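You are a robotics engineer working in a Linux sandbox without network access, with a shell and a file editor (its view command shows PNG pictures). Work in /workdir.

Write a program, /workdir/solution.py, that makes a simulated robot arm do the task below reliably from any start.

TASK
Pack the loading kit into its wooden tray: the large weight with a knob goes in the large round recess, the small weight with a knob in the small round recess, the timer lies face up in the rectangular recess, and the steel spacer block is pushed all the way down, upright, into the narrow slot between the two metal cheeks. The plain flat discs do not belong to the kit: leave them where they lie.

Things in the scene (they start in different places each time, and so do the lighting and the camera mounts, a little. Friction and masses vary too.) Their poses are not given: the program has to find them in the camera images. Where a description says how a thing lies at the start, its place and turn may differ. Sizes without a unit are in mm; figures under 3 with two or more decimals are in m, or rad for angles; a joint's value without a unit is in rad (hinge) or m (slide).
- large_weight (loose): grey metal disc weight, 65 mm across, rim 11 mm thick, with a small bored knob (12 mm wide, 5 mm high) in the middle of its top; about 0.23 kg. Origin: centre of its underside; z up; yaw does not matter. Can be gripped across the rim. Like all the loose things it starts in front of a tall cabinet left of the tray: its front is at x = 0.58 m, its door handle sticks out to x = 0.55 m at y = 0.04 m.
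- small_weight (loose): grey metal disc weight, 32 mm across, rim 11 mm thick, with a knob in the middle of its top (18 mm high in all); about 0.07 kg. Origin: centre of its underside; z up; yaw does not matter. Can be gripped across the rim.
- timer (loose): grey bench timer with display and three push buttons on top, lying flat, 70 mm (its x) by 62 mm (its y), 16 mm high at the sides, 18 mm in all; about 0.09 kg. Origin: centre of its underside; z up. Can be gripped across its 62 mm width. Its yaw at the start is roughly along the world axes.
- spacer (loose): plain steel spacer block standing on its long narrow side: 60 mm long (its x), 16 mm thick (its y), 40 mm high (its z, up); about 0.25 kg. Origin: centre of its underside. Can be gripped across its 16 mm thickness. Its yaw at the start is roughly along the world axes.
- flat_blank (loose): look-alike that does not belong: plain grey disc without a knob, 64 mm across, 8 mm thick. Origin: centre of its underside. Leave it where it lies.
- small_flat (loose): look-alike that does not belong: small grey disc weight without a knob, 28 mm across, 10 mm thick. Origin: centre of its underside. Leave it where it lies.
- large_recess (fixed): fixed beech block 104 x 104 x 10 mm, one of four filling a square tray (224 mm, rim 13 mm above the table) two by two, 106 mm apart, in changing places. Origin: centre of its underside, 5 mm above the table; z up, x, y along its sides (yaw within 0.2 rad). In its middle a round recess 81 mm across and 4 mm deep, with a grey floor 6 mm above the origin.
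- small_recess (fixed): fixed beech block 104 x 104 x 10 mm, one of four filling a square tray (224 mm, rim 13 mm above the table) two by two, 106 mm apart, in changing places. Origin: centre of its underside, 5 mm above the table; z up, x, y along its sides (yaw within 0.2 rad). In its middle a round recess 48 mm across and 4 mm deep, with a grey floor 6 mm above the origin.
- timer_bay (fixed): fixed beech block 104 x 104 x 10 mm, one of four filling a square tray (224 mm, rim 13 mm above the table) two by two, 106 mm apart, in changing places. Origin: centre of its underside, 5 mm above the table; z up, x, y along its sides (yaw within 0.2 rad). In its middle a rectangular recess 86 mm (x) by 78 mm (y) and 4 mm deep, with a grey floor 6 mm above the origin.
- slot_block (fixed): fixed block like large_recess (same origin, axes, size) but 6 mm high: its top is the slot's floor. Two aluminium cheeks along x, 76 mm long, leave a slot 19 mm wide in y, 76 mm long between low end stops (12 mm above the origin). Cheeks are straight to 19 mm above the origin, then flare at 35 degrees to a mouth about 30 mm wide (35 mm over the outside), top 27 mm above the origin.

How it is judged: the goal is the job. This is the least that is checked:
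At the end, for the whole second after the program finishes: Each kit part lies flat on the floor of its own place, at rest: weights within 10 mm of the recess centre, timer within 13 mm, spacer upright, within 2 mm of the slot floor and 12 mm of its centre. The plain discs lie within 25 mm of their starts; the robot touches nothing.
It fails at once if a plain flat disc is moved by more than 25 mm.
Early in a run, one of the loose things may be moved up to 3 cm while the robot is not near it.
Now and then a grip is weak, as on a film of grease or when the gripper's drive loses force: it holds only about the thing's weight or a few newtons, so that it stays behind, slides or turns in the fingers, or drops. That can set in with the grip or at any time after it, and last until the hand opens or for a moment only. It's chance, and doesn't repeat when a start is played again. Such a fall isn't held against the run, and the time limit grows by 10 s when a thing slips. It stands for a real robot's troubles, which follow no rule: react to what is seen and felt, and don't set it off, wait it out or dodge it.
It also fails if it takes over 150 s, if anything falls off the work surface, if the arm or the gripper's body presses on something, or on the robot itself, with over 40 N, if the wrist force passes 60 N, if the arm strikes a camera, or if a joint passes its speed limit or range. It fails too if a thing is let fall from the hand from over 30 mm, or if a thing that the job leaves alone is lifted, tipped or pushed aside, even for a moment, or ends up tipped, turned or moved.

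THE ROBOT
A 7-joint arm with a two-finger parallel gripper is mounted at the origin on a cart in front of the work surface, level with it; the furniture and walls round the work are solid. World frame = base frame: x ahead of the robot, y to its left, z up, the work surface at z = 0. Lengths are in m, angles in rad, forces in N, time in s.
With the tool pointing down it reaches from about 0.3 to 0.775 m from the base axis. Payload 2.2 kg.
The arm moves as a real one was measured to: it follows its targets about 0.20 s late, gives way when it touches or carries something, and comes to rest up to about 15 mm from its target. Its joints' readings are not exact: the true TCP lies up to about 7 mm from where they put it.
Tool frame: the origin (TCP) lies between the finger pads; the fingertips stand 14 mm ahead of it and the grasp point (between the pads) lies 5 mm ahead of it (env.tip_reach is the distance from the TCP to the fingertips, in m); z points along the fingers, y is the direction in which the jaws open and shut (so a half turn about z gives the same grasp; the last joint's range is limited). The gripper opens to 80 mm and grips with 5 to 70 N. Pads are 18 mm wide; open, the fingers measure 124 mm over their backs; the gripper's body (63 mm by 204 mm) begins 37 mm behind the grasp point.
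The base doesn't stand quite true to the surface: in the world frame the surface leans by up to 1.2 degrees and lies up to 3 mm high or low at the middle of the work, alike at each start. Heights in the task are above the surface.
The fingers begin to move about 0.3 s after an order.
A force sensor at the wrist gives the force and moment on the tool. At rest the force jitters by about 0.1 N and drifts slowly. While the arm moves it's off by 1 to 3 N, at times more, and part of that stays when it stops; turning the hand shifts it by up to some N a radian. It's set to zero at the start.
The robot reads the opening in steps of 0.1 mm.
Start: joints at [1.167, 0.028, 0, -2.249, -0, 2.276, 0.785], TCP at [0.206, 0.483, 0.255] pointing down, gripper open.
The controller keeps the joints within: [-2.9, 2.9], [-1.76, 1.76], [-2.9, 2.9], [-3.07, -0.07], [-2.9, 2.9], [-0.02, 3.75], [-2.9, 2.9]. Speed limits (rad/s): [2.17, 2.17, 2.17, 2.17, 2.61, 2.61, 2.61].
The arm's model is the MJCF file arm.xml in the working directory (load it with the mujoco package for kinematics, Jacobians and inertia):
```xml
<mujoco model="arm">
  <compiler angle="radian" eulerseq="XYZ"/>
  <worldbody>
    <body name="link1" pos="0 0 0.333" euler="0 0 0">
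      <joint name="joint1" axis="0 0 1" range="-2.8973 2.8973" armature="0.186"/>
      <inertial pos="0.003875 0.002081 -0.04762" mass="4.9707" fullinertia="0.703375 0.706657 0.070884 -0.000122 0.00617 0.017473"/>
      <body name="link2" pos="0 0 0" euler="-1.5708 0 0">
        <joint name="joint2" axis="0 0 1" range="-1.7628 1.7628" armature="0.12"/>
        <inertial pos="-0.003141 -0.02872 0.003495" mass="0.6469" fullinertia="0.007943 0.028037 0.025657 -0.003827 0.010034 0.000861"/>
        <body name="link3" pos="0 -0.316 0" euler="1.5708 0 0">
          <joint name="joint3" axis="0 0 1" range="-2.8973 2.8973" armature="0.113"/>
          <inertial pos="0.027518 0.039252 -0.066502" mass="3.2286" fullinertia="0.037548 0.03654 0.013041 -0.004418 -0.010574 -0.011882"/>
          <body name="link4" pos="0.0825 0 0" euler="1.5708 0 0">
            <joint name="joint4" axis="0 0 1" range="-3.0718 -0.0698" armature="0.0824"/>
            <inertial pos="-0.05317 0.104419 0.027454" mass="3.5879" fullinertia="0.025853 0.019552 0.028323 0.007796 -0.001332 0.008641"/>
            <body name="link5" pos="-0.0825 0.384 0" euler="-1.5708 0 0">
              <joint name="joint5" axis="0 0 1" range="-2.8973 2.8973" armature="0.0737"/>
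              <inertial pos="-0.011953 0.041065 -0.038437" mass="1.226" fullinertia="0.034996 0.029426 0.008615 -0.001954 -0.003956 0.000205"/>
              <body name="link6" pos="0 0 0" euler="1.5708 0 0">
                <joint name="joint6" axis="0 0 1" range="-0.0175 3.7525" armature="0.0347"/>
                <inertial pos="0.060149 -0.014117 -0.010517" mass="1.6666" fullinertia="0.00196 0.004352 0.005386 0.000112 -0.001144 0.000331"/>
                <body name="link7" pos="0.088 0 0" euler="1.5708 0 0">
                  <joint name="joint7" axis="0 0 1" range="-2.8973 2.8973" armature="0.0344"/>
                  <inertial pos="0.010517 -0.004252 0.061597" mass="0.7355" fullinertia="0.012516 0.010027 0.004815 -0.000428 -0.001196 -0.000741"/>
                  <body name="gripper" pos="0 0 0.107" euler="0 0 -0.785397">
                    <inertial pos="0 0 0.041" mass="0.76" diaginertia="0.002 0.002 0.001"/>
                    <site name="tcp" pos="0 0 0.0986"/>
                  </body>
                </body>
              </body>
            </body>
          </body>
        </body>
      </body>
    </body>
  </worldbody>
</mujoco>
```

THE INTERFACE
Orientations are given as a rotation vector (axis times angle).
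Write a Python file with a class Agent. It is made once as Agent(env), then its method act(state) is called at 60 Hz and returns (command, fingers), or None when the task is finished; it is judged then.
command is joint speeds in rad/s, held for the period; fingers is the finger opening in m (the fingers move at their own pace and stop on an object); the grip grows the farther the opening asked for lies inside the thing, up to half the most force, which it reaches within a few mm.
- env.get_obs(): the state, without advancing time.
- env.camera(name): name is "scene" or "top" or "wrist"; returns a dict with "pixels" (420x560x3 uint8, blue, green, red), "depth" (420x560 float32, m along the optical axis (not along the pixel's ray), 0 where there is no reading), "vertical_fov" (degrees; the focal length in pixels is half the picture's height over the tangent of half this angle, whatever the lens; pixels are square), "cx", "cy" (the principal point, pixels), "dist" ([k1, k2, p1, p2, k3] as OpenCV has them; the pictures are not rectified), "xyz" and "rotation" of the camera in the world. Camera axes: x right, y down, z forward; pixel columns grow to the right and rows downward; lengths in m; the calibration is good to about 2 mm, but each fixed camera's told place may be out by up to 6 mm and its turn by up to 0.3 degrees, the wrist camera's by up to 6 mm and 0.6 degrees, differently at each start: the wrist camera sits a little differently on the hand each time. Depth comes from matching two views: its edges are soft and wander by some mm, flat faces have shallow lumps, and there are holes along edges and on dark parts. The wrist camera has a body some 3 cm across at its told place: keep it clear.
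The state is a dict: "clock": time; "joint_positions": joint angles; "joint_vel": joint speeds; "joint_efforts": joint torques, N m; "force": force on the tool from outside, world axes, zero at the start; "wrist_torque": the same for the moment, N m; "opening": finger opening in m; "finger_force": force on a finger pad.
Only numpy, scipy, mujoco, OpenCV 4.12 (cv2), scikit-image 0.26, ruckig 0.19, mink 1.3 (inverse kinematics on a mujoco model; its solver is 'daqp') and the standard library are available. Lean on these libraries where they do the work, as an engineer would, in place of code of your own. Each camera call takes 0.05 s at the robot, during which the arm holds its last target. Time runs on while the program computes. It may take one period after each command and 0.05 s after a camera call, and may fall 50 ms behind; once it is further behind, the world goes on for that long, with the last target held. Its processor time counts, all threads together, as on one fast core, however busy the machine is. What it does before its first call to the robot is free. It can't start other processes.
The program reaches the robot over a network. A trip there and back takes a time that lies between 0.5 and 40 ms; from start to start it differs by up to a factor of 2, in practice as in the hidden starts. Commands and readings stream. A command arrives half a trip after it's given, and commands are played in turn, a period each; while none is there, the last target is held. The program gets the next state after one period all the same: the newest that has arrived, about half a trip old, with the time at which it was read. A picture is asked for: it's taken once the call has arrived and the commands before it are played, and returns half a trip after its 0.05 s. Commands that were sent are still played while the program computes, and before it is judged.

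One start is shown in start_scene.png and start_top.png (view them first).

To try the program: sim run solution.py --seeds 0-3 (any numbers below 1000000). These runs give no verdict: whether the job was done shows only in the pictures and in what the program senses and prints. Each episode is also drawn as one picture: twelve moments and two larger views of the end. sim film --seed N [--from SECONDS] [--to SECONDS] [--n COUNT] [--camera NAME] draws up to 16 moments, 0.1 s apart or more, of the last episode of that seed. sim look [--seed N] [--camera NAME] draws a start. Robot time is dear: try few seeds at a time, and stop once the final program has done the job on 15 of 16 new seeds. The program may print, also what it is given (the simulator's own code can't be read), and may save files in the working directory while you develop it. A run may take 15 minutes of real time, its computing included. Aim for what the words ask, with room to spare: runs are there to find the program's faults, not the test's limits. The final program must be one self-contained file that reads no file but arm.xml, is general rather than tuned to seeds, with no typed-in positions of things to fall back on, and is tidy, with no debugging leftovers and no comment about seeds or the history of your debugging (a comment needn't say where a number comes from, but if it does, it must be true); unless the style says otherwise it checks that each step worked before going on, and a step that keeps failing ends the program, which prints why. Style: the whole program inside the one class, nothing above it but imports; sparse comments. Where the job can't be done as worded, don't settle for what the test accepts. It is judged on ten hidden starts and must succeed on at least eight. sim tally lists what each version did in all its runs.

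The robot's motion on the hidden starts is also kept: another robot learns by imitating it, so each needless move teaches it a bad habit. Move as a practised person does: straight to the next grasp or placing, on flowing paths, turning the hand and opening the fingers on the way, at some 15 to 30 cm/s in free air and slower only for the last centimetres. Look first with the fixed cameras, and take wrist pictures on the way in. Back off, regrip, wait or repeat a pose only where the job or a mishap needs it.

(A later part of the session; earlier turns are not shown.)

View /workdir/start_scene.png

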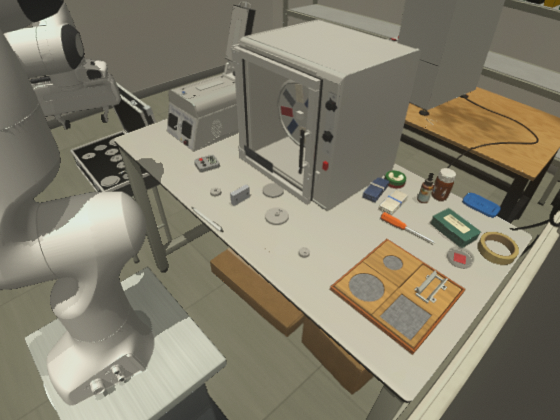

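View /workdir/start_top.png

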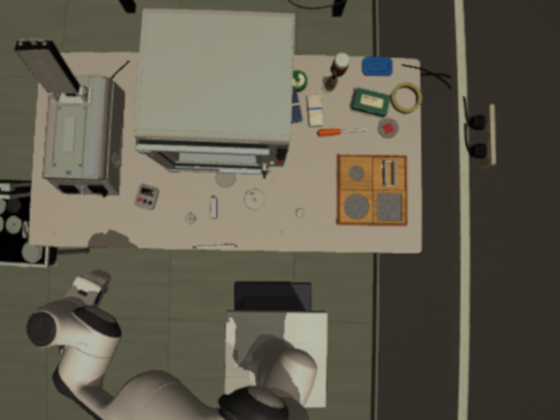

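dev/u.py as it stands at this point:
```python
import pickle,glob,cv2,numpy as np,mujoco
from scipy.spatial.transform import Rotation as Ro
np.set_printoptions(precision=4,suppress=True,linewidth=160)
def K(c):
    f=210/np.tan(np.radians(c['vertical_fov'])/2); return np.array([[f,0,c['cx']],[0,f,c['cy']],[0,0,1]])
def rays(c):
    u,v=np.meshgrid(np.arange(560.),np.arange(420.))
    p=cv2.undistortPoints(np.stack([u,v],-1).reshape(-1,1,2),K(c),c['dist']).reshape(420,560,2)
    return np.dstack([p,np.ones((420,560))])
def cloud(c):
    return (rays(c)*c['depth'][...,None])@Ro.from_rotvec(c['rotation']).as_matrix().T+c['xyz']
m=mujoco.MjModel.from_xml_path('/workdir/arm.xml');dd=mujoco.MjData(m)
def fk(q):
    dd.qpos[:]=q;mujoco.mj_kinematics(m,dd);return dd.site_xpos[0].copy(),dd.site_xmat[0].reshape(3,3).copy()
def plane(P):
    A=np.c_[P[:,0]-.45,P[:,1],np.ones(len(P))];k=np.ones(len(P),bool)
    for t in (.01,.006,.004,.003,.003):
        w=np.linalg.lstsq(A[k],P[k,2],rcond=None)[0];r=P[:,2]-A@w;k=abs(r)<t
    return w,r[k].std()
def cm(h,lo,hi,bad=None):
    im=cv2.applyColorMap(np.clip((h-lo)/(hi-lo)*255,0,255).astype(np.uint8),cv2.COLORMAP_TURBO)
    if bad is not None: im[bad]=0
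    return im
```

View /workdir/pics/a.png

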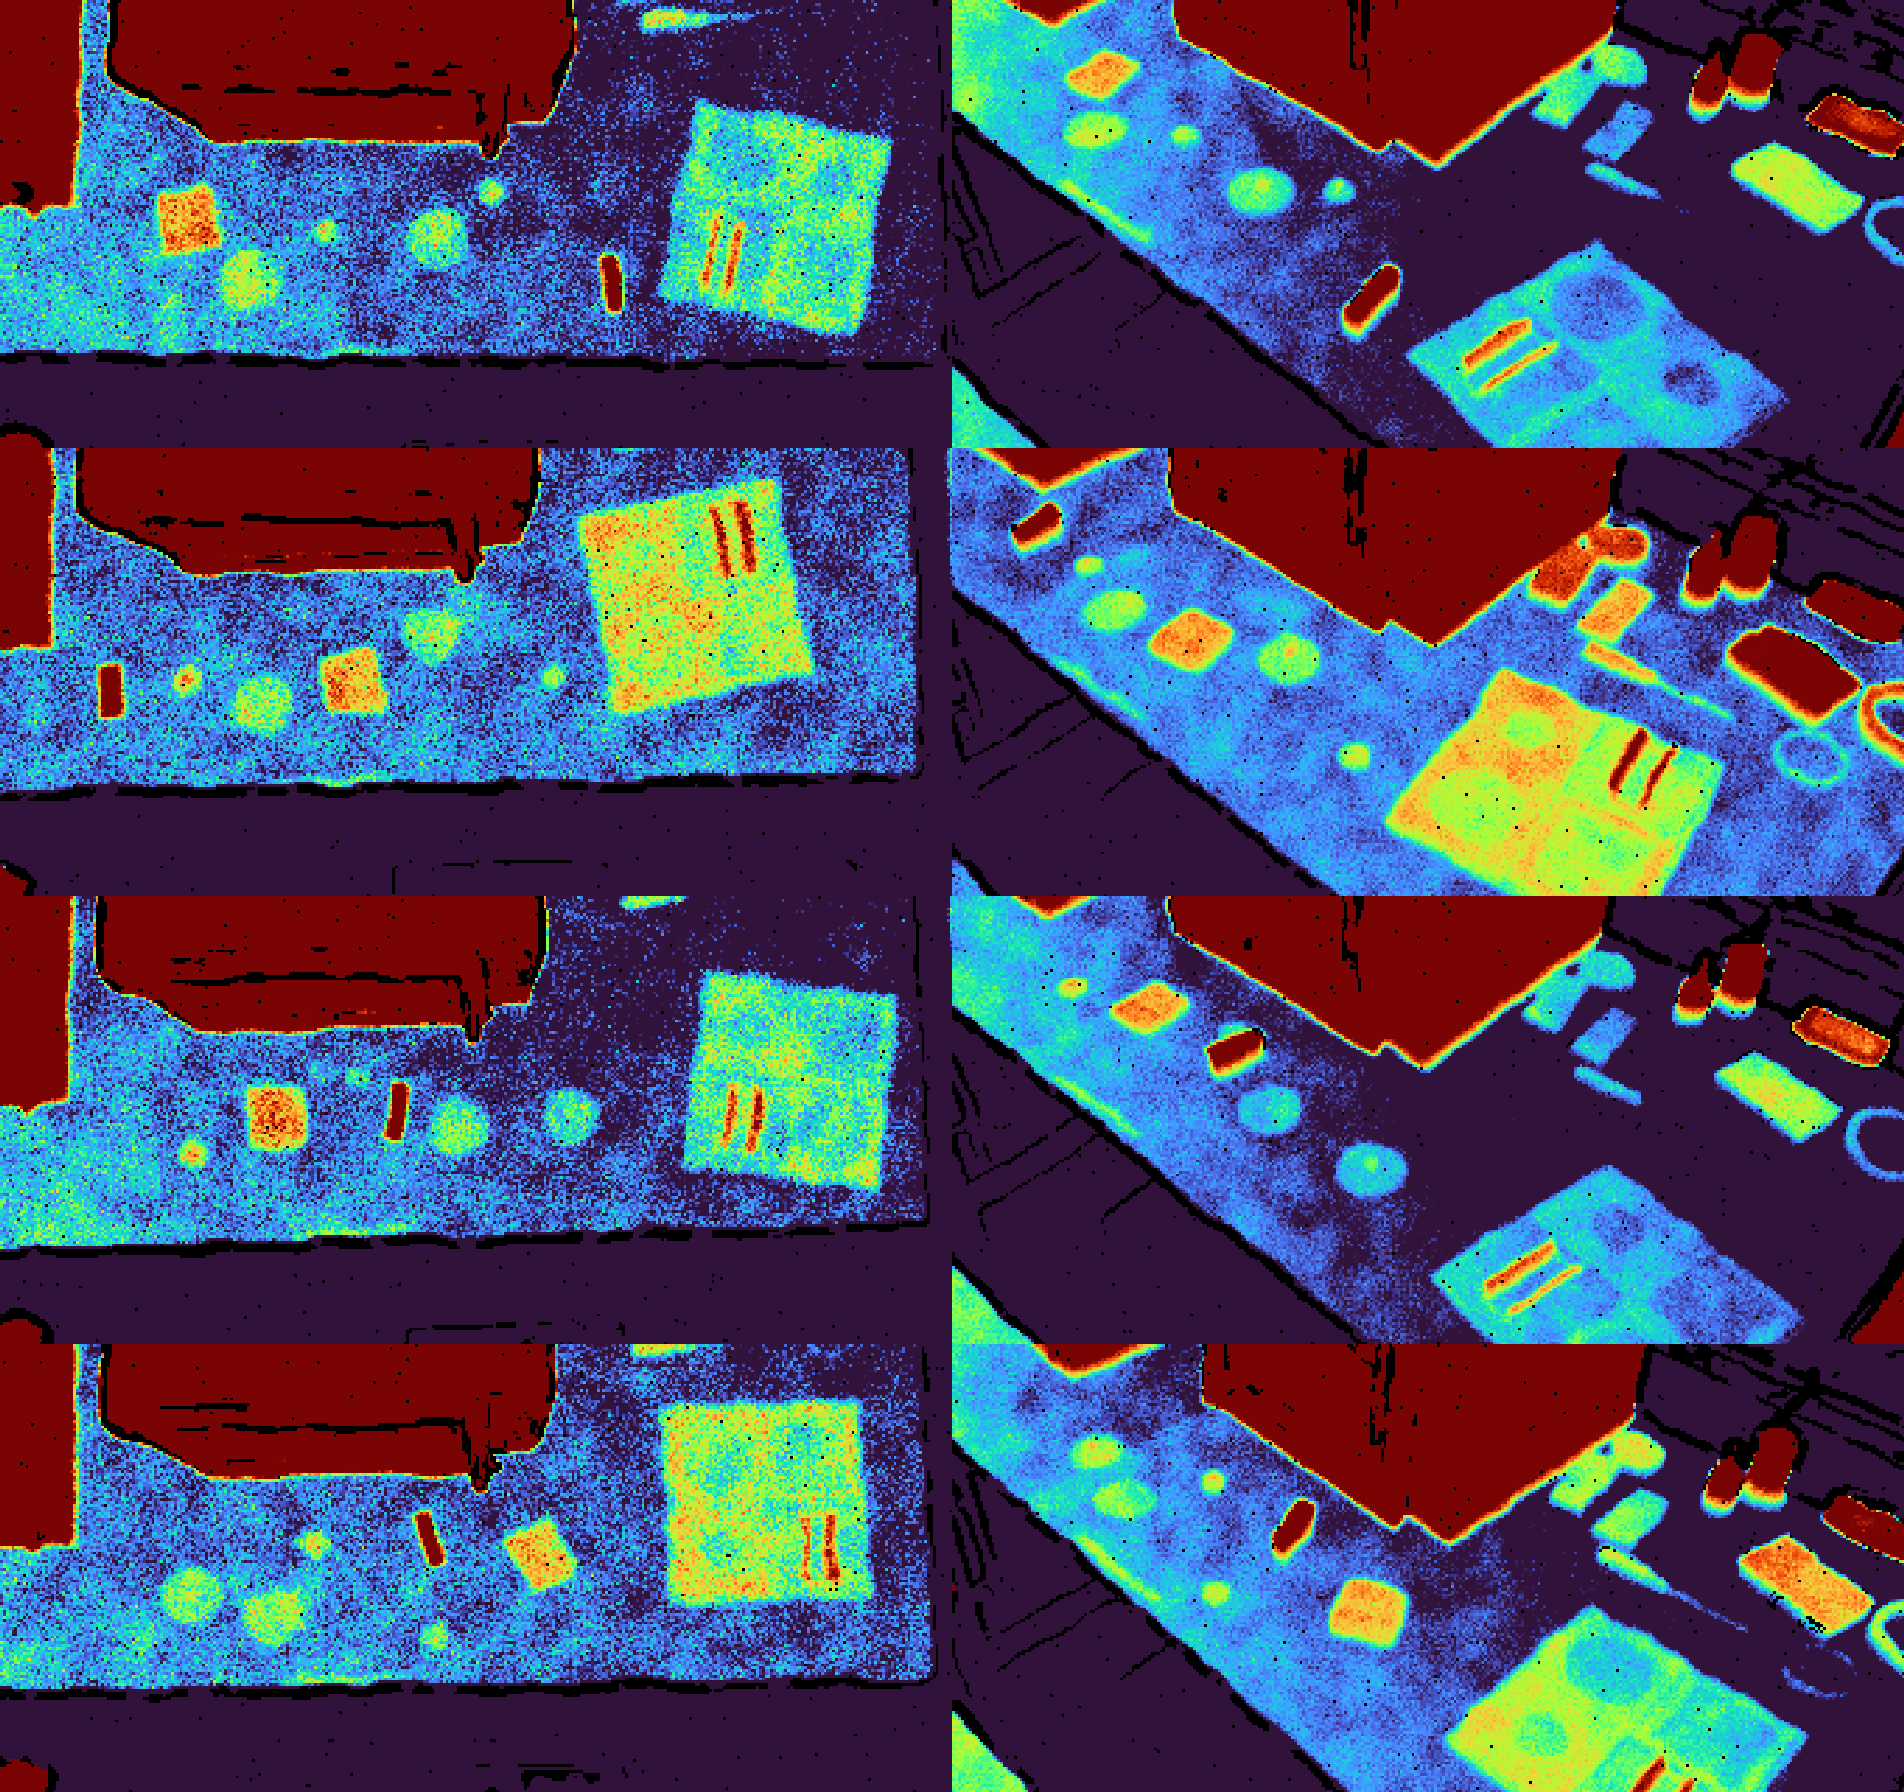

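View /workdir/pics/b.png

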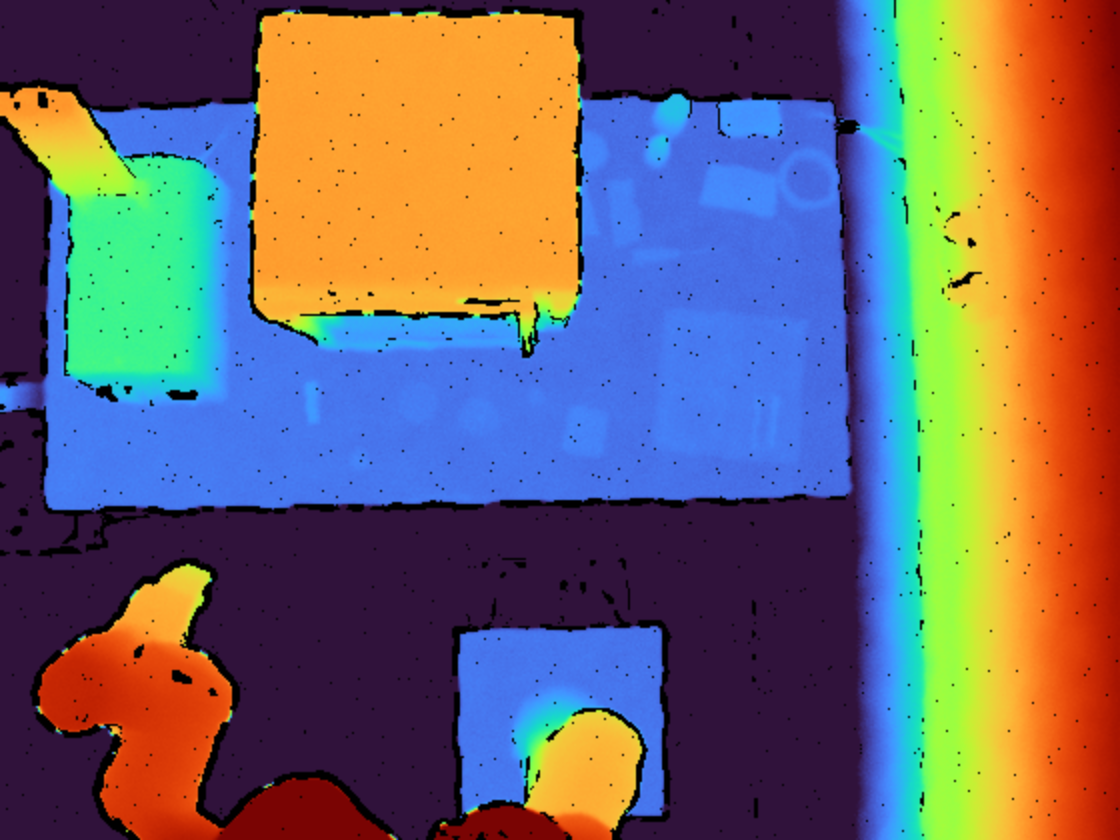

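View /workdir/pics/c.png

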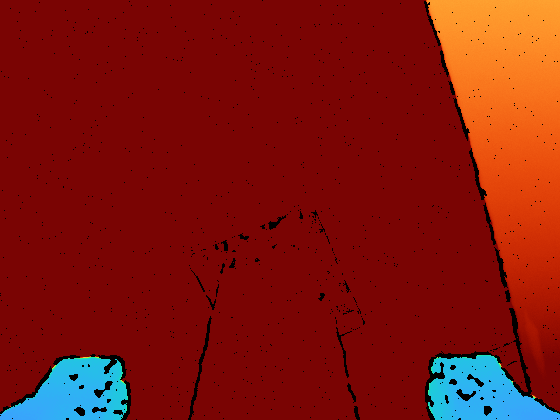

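```bash
cd /workdir; cat > dev/v3.py <<'E'
from u import *
from scipy import ndimage as nd
fs=sorted(glob.glob('data/start_*'))
X0,Y0,C=.30,-.46,.002; NX,NY=170,480
def hmap(c):
    P=cloud(c);hsv=cv2.cvtColor(c['pixels'],cv2.COLOR_BGR2HSV)
    wood=cv2.morphologyEx((hsv[...,1]>90).astype(np.uint8),cv2.MORPH_CLOSE,np.ones((45,45)))
    k=(P[...,0]>.35)&(P[...,0]<.56)&(P[...,1]>-.42)&(P[...,1]<.47)&(abs(P[...,2])<.03)&(c['depth']>0)&(wood==0)
    w,s=plane(P[k]);print(w,end=' ')
    h=P[...,2]-(w[0]*(P[...,0]-.45)+w[1]*P[...,1]+w[2])
    i=np.round((P[...,0]-X0)/C).astype(int);j=np.round((P[...,1]-Y0)/C).astype(int)
    k=(i>=0)&(i<NX)&(j>=0)&(j<NY)&(c['depth']>0)&(h>-.02)
    n=np.bincount(i[k]*NY+j[k],minlength=NX*NY).reshape(NX,NY)*1.;s=np.bincount(i[k]*NY+j[k],h[k],NX*NY).reshape(NX,NY)
    return cv2.GaussianBlur(s,None,1.5),cv2.GaussianBlur(n,None,1.5)
rows=[];ws=[]
for f in fs:
    d=pickle.load(open(f,'rb'));a,na=hmap(d['top']);b,nb=hmap(d['scene']);a2,na2=hmap(d['top2']);b2,nb2=hmap(d['scene2']);print()
    rows.append(np.hstack([cm(s/(n+1e-9),-.005,.025,n<.02)[::-1,::-1] for s,n in((a,na),(a2,na2),(b,nb),(b2,nb2))]))
    ws.append(d['wrist']['pixels'][320:])
cv2.imwrite('pics/a.png',np.vstack(rows))
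cv2.imwrite('pics/b.png',cv2.resize(np.clip(np.vstack(ws)*2.,0,255).astype(np.uint8),None,fx=2,fy=2))
E
python3 dev/v3.py
```

View /workdir/pics/a.png

View /workdir/pics/b.png

```text
[-0.0139  0.0141  0.0004] [-0.0141  0.0177  0.006 ] [-0.0109  0.0137  0.0004] [-0.0154  0.0179  0.0061] 
[-0.0152  0.0168 -0.0006] [-0.0097  0.017  -0.0023] [-0.0128  0.0158 -0.0007] [-0.01    0.0169 -0.0024] 
[-0.0071  0.014   0.0017] [-0.0098  0.0175 -0.0016] [-0.008   0.0128  0.0021] [-0.0112  0.0174 -0.0018] 
[-0.0162  0.0093  0.0072] [-0.0113  0.0101 -0.0004] [-0.0175  0.01    0.0072] [-0.0125  0.0111 -0.0004] 
[-0.0184  0.0135 -0.0035] [-0.0139  0.013   0.0018] [-0.0213  0.0139 -0.0035] [-0.0128  0.0129  0.0018] 
[-0.0179  0.0141 -0.0017] [-0.0132  0.0113 -0.0001] [-0.015   0.0122 -0.0015] [-0.0136  0.0112 -0.0001] 
[-0.0114  0.01    0.0038] [-0.0117  0.0148  0.0037] [-0.0109  0.0102  0.0036] [-0.0118  0.0141  0.0038] 
[-0.0061  0.013  -0.0027] [-0.0122  0.0143 -0.0003] [-0.0041  0.0132 -0.0027] [-0.0121  0.0142 -0.0002]
```

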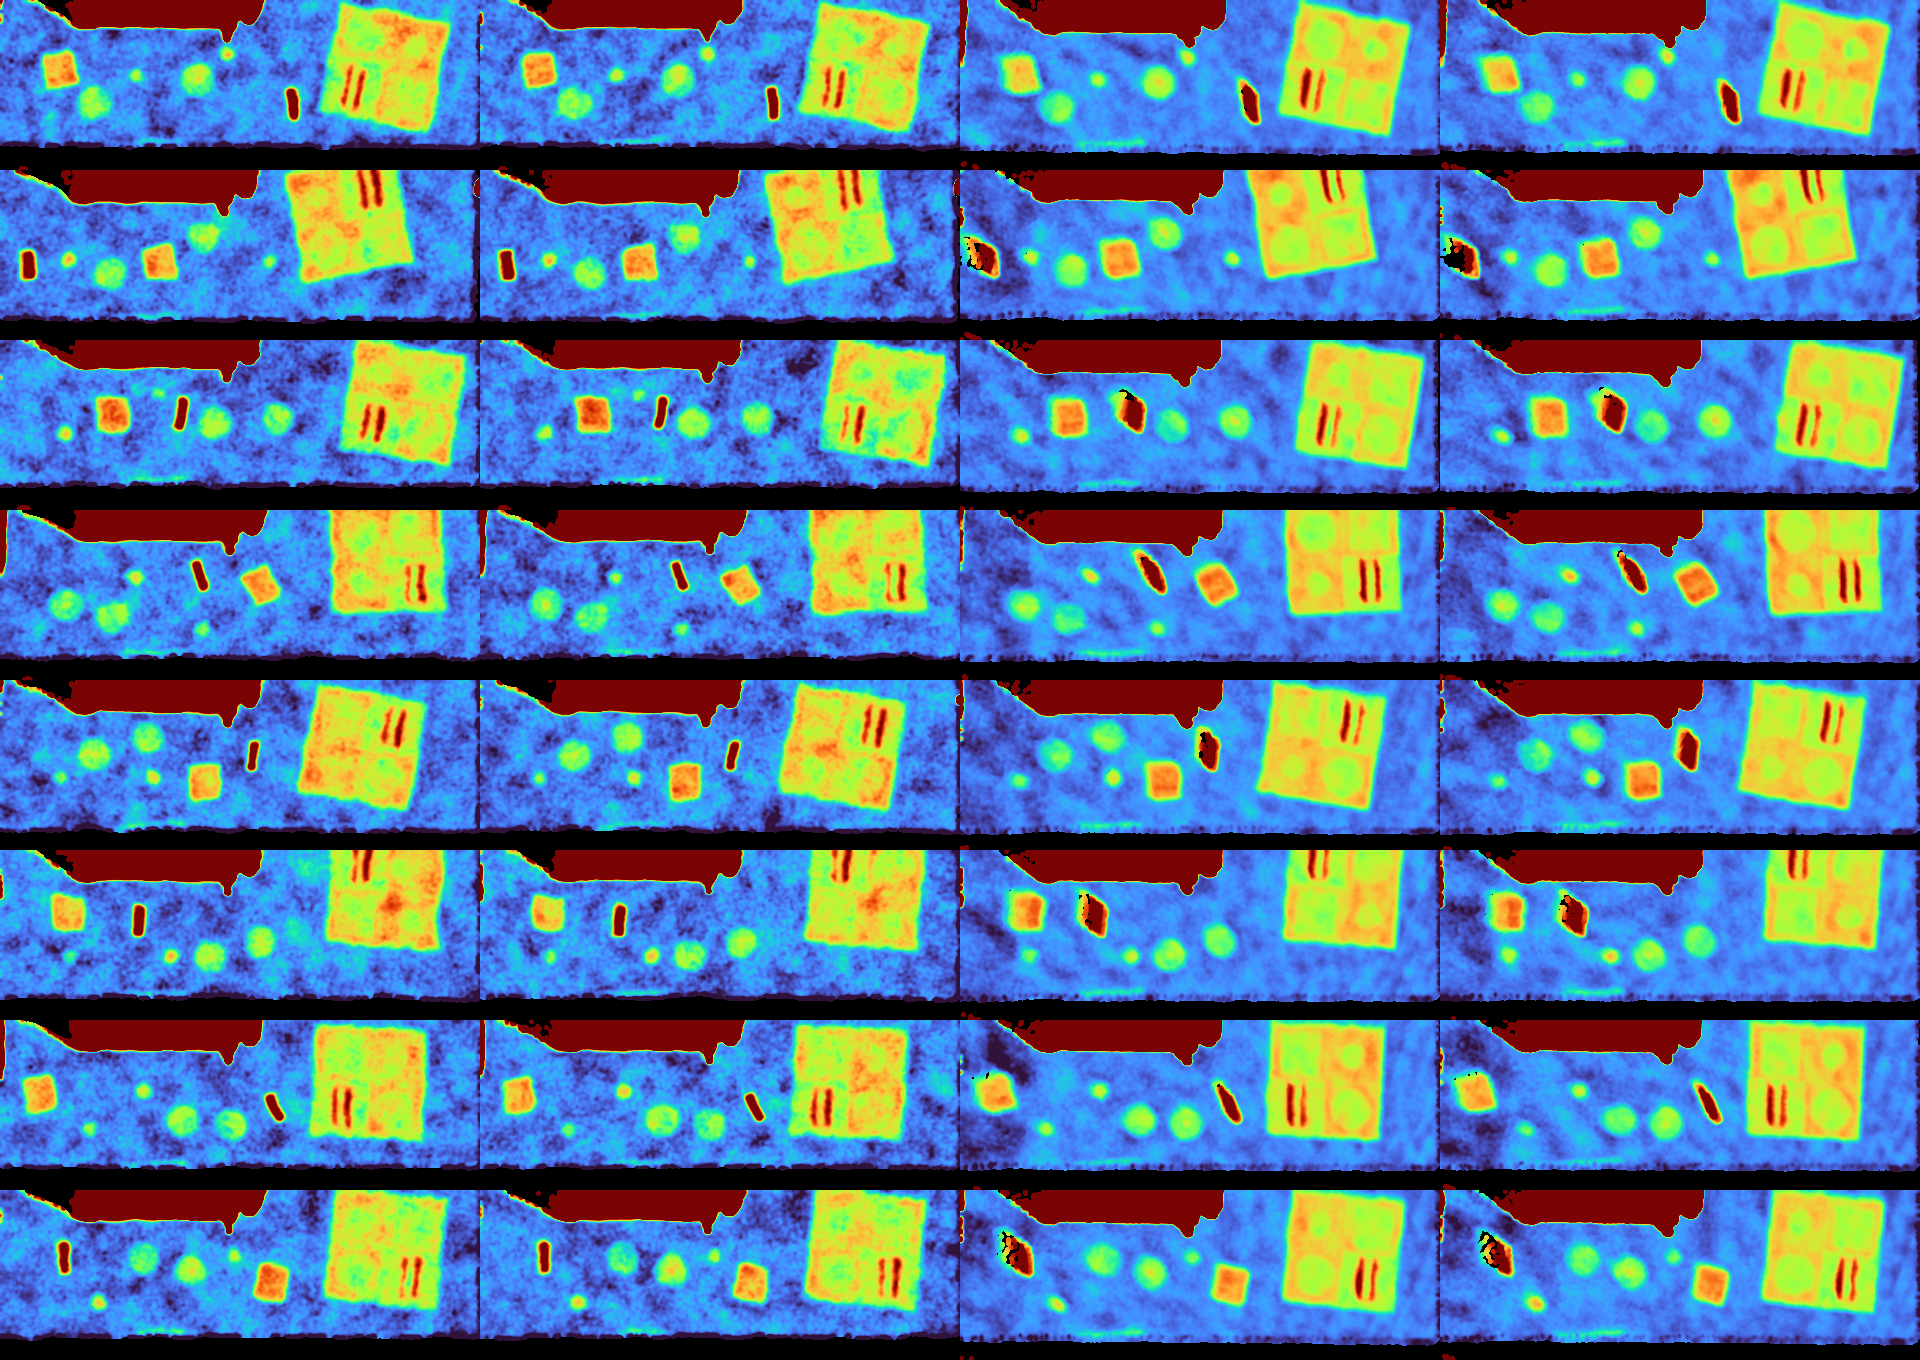

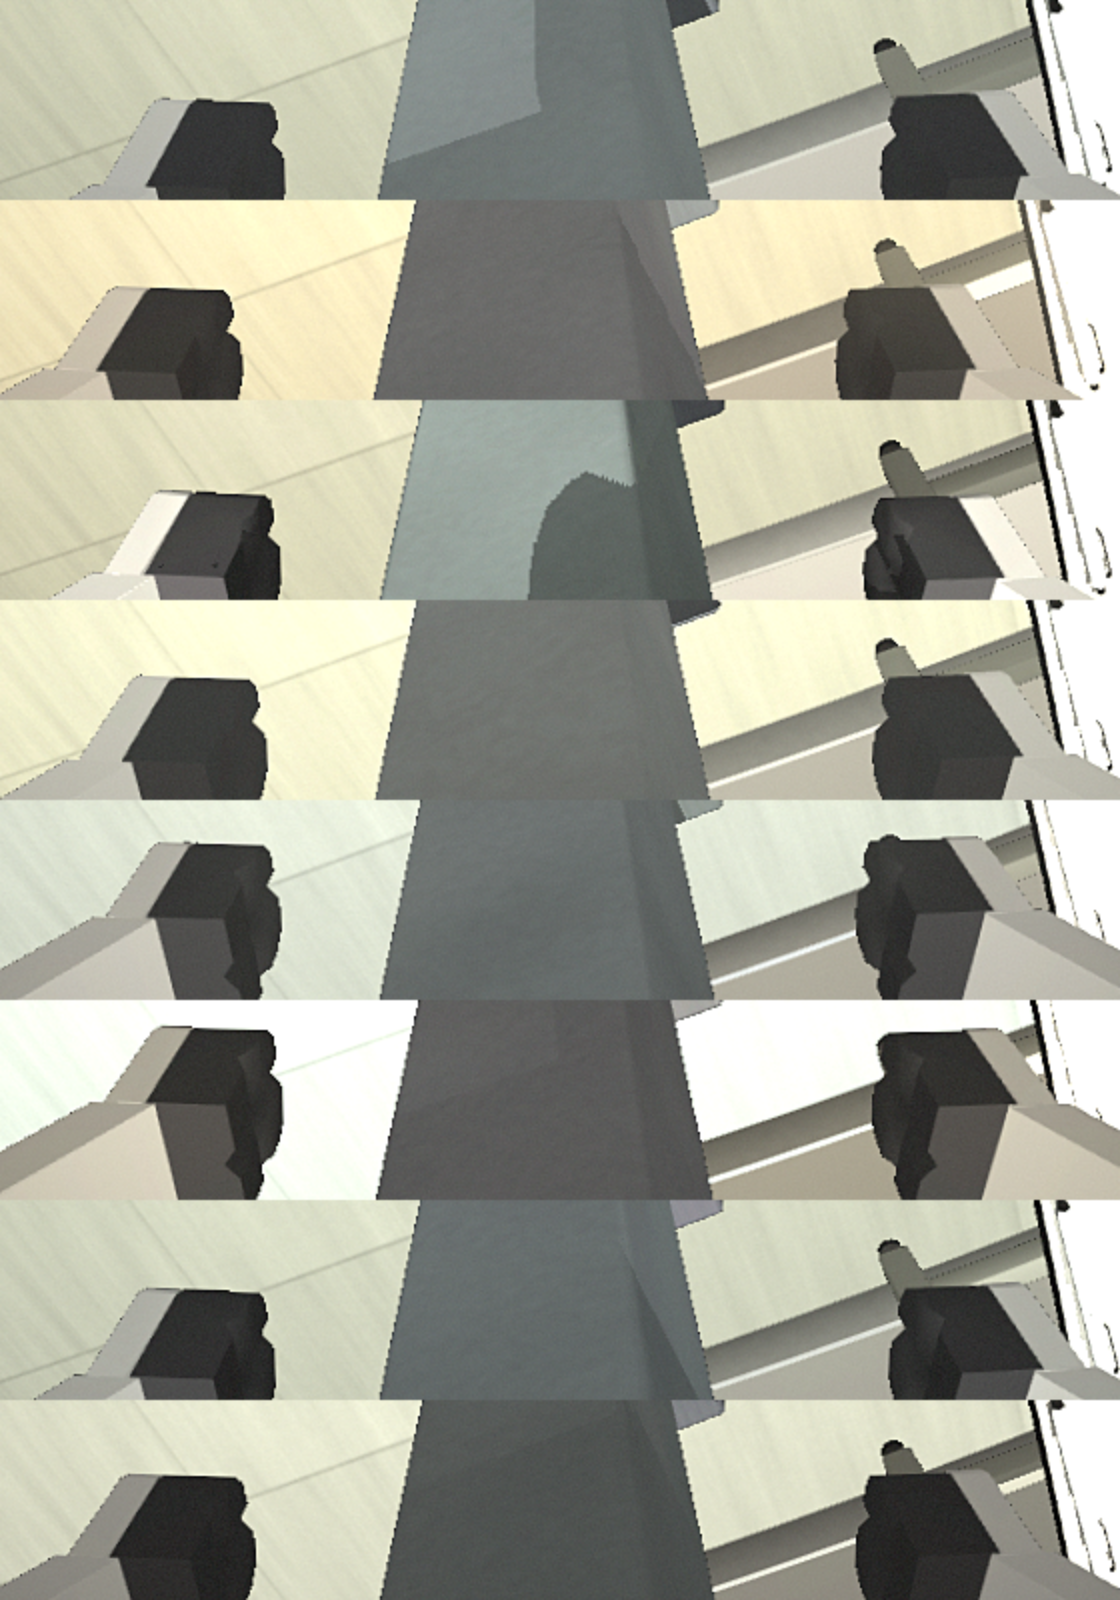

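```bash
cd /workdir; cat > dev/k.py <<'E'
from u import *
def ik(p,yaw,tilt,q3):
    R=Ro.from_euler('ZXY',[yaw,np.pi,tilt]).as_matrix()
    az=np.arctan2(p[1],p[0]);q=np.array([az-q3,.4,q3,-2.2,0,2.6,.785+az-yaw]);J=np.zeros((6,7))
    for _ in range(100):
        a,b=fk(q);mujoco.mj_comPos(m,dd);mujoco.mj_jacSite(m,dd,J[:3],J[3:],0)
        e=np.r_[p-a,Ro.from_matrix(R@b.T).as_rotvec()];J[:,2]=0
        q+=.5*np.linalg.lstsq(J,e,rcond=None)[0]
    return q,dd.xpos[4].copy(),dd.xpos[6].copy()
for p,yaw,t in(([.4,-.36,.03],3.34,0),([.4,-.12,.02],3.64,0),([.6,-.36,.03],3.34,0),([.53,.04,.02],3.14,-.3),([.4,-.18,.03],3.14,-.3),([.38,.1,.015],3.14,0),([.4,-.18,.12],3.14,0)):
    print(p,yaw,t)
    for q3 in(0,.2,.4,.8,1.2): print(*ik(np.array(p),yaw,t,q3))
E
python3 dev/k.py
```

```text
[0.4, -0.36, 0.03] 3.34 0
[-0.7328  0.5363  0.     -2.2292 -0.      2.7656 -3.2874] [ 0.1727 -0.1555  0.5625] [ 0.3346 -0.3011  0.2356]
[-0.9642  0.5499  0.2    -2.2221 -0.2753  2.7497 -3.0923] [ 0.1469 -0.183   0.5602] [ 0.3244 -0.3149  0.2356]
[-1.1882  0.5916  0.4    -2.2031 -0.5357  2.702  -2.9124] [ 0.1191 -0.21    0.5529] [ 0.3176 -0.3292  0.2356]
[-1.599   0.7848  0.8    -2.1503 -1.0043  2.4971 -2.6253] [ 0.0517 -0.2655  0.516 ] [ 0.3122 -0.3538  0.2356]
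[-1.9375  1.2539  1.2    -2.1104 -1.4691  2.0437 -2.4661] [-0.0392 -0.3166  0.4031] [ 0.3123 -0.3678  0.2356]
[0.4, -0.12, 0.02] 3.64 0
[-0.2915  0.3859 -0.     -2.6185 -0.      3.0044 -3.146 ] [ 0.1871 -0.0561  0.5947] [ 0.3157 -0.0947  0.2256]
[-0.5932  0.4031  0.2    -2.5966 -0.4843  2.9734 -2.785 ] [ 0.1736 -0.0973  0.592 ] [ 0.3122 -0.1261  0.2256]
[-0.8499  0.4451  0.4    -2.5614 -0.7992  2.9055 -2.5548] [ 0.1592 -0.1325  0.5855] [ 0.3159 -0.146   0.2256]
[-1.3062  0.6224  0.8    -2.5045 -1.2121  2.6786 -2.2902] [ 0.1175 -0.2074  0.5562] [ 0.3256 -0.1671  0.2256]
[-1.7599  1.2089  1.2    -2.4792 -1.6275  2.0801 -2.1892] [ 0.018  -0.3151  0.4169] [ 0.3308 -0.1743  0.2256]
[0.6, -0.36, 0.03] 3.34 0
[-0.5404  0.8828  0.     -1.5389 -0.      2.4217 -3.095 ] [ 0.2543 -0.1525  0.4699] [ 0.5245 -0.3147  0.2356]
[-0.71    0.897   0.2    -1.5341 -0.2339  2.4076 -2.9637] [ 0.2362 -0.1814  0.467 ] [ 0.5193 -0.325   0.2356]
[-0.8734  0.9401  0.4    -1.521  -0.4656  2.3654 -2.8395] [ 0.2173 -0.2093  0.458 ] [ 0.5155 -0.3353  0.2356]
[-1.159   1.1178  0.8    -1.4813 -0.9193  2.1955 -2.636 ] [ 0.178  -0.2598  0.4196] [ 0.5123 -0.3528  0.2356]
[-1.3559  1.4234  1.2    -1.4498 -1.3686  1.9157 -2.5237] [ 0.1427 -0.2933  0.3498] [ 0.512  -0.3627  0.2356]
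[0.53, 0.04, 0.02] 3.14 -0.3
[-0.0889  0.5913  0.     -2.2618 -1.1876  3.1694 -1.2521] [ 0.2437 -0.0217  0.5494] [ 0.4313 -0.0384  0.2047]
[-0.2938  0.6098  0.2    -2.2295 -1.3861  3.0689 -1.1259] [ 0.2414 -0.0559  0.5457] [ 0.441  -0.0428  0.2077]
[-0.491   0.6483  0.4    -2.2187 -1.4992  2.9625 -1.0851] [ 0.2368 -0.0902  0.539 ] [ 0.4443 -0.0439  0.2087]
[-0.8807  0.8298  0.8    -2.2213 -1.6785  2.685  -1.0947] [ 0.2188 -0.172   0.5039] [ 0.4435 -0.0437  0.2085]
[-1.277   1.383   1.2    -2.2615 -1.9524  2.1288 -1.251 ] [ 0.1651 -0.2802  0.3626] [ 0.4314 -0.0385  0.2047]
[0.4, -0.18, 0.03] 3.14 -0.3
[-0.2625  0.4318  0.     -2.436   1.7853  3.0635 -4.3918] [ 0.2001 -0.0538  0.5855] [ 0.3771 -0.1013  0.2381]
[-0.4677  0.4451  0.2    -2.417   1.8129  3.1404 -4.4665] [ 0.194  -0.0796  0.5834] [ 0.3825 -0.1045  0.2398]
[-0.875   0.4644  0.4    -2.6845  0.1027  3.3786 -2.9942] [ 0.1589 -0.1402  0.5815] [ 0.2718 -0.1274  0.2055]
[ -4.4894  -1.2532   0.8     -4.5938 -10.7167   2.6366   4.0464] [ 0.0047 -0.2884  0.4863] [ 0.2558 -0.1902  0.2006]
[  477.611   -751.8543     1.2       57.8094 -1291.8641   111.4986  2098.3639] [0.2446 0.099  0.1405] [ 0.3842 -0.2543  0.2404]
[0.38, 0.1, 0.015] 3.14 0
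[ 0.2573  0.3746  0.     -2.688  -0.0001  3.0626 -2.0972] [0.1861 0.049  0.5969] [0.2949 0.0776 0.2206]
[-0.0846  0.3974  0.2    -2.6493 -0.6478  3.0138 -1.6106] [ 0.1975 -0.0003  0.5931] [0.3153 0.0404 0.2206]
[-0.3381  0.4401  0.4    -2.61   -0.9432  2.9352 -1.3944] [ 0.2025 -0.0371  0.5865] [0.3295 0.0279 0.2206]
[-0.7935  0.6143  0.8    -2.5595 -1.3021  2.6984 -1.1737] [ 0.2029 -0.1218  0.5581] [0.3466 0.0186 0.2206]
[-1.2832  1.2556  1.2    -2.5463 -1.6959  2.0374 -1.1213] [ 0.1616 -0.2752  0.4025] [0.3509 0.017  0.2206]
[0.4, -0.18, 0.12] 3.14 0
[-0.4229  0.1011 -0.     -2.6054 -0.      2.7065 -2.7774] [ 0.1039 -0.0468  0.6391] [ 0.3198 -0.1439  0.3256]
[-0.631   0.1033  0.2    -2.6052 -0.0486  2.706  -2.7426] [ 0.1009 -0.0534  0.639 ] [ 0.3185 -0.1467  0.3256]
[-0.8398  0.1104  0.4    -2.6045 -0.1015  2.7043 -2.7046] [ 0.0976 -0.0607  0.6387] [ 0.3173 -0.1498  0.3256]
[-1.264   0.1503  0.8    -2.5997 -0.25    2.6926 -2.5982] [ 0.0879 -0.0814  0.6368] [ 0.3146 -0.1588  0.3256]
[-1.7174  0.3378  1.2    -2.5689 -0.6454  2.6022 -2.3185] [ 0.0567 -0.1427  0.6212] [ 0.3121 -0.1832  0.3256]
```

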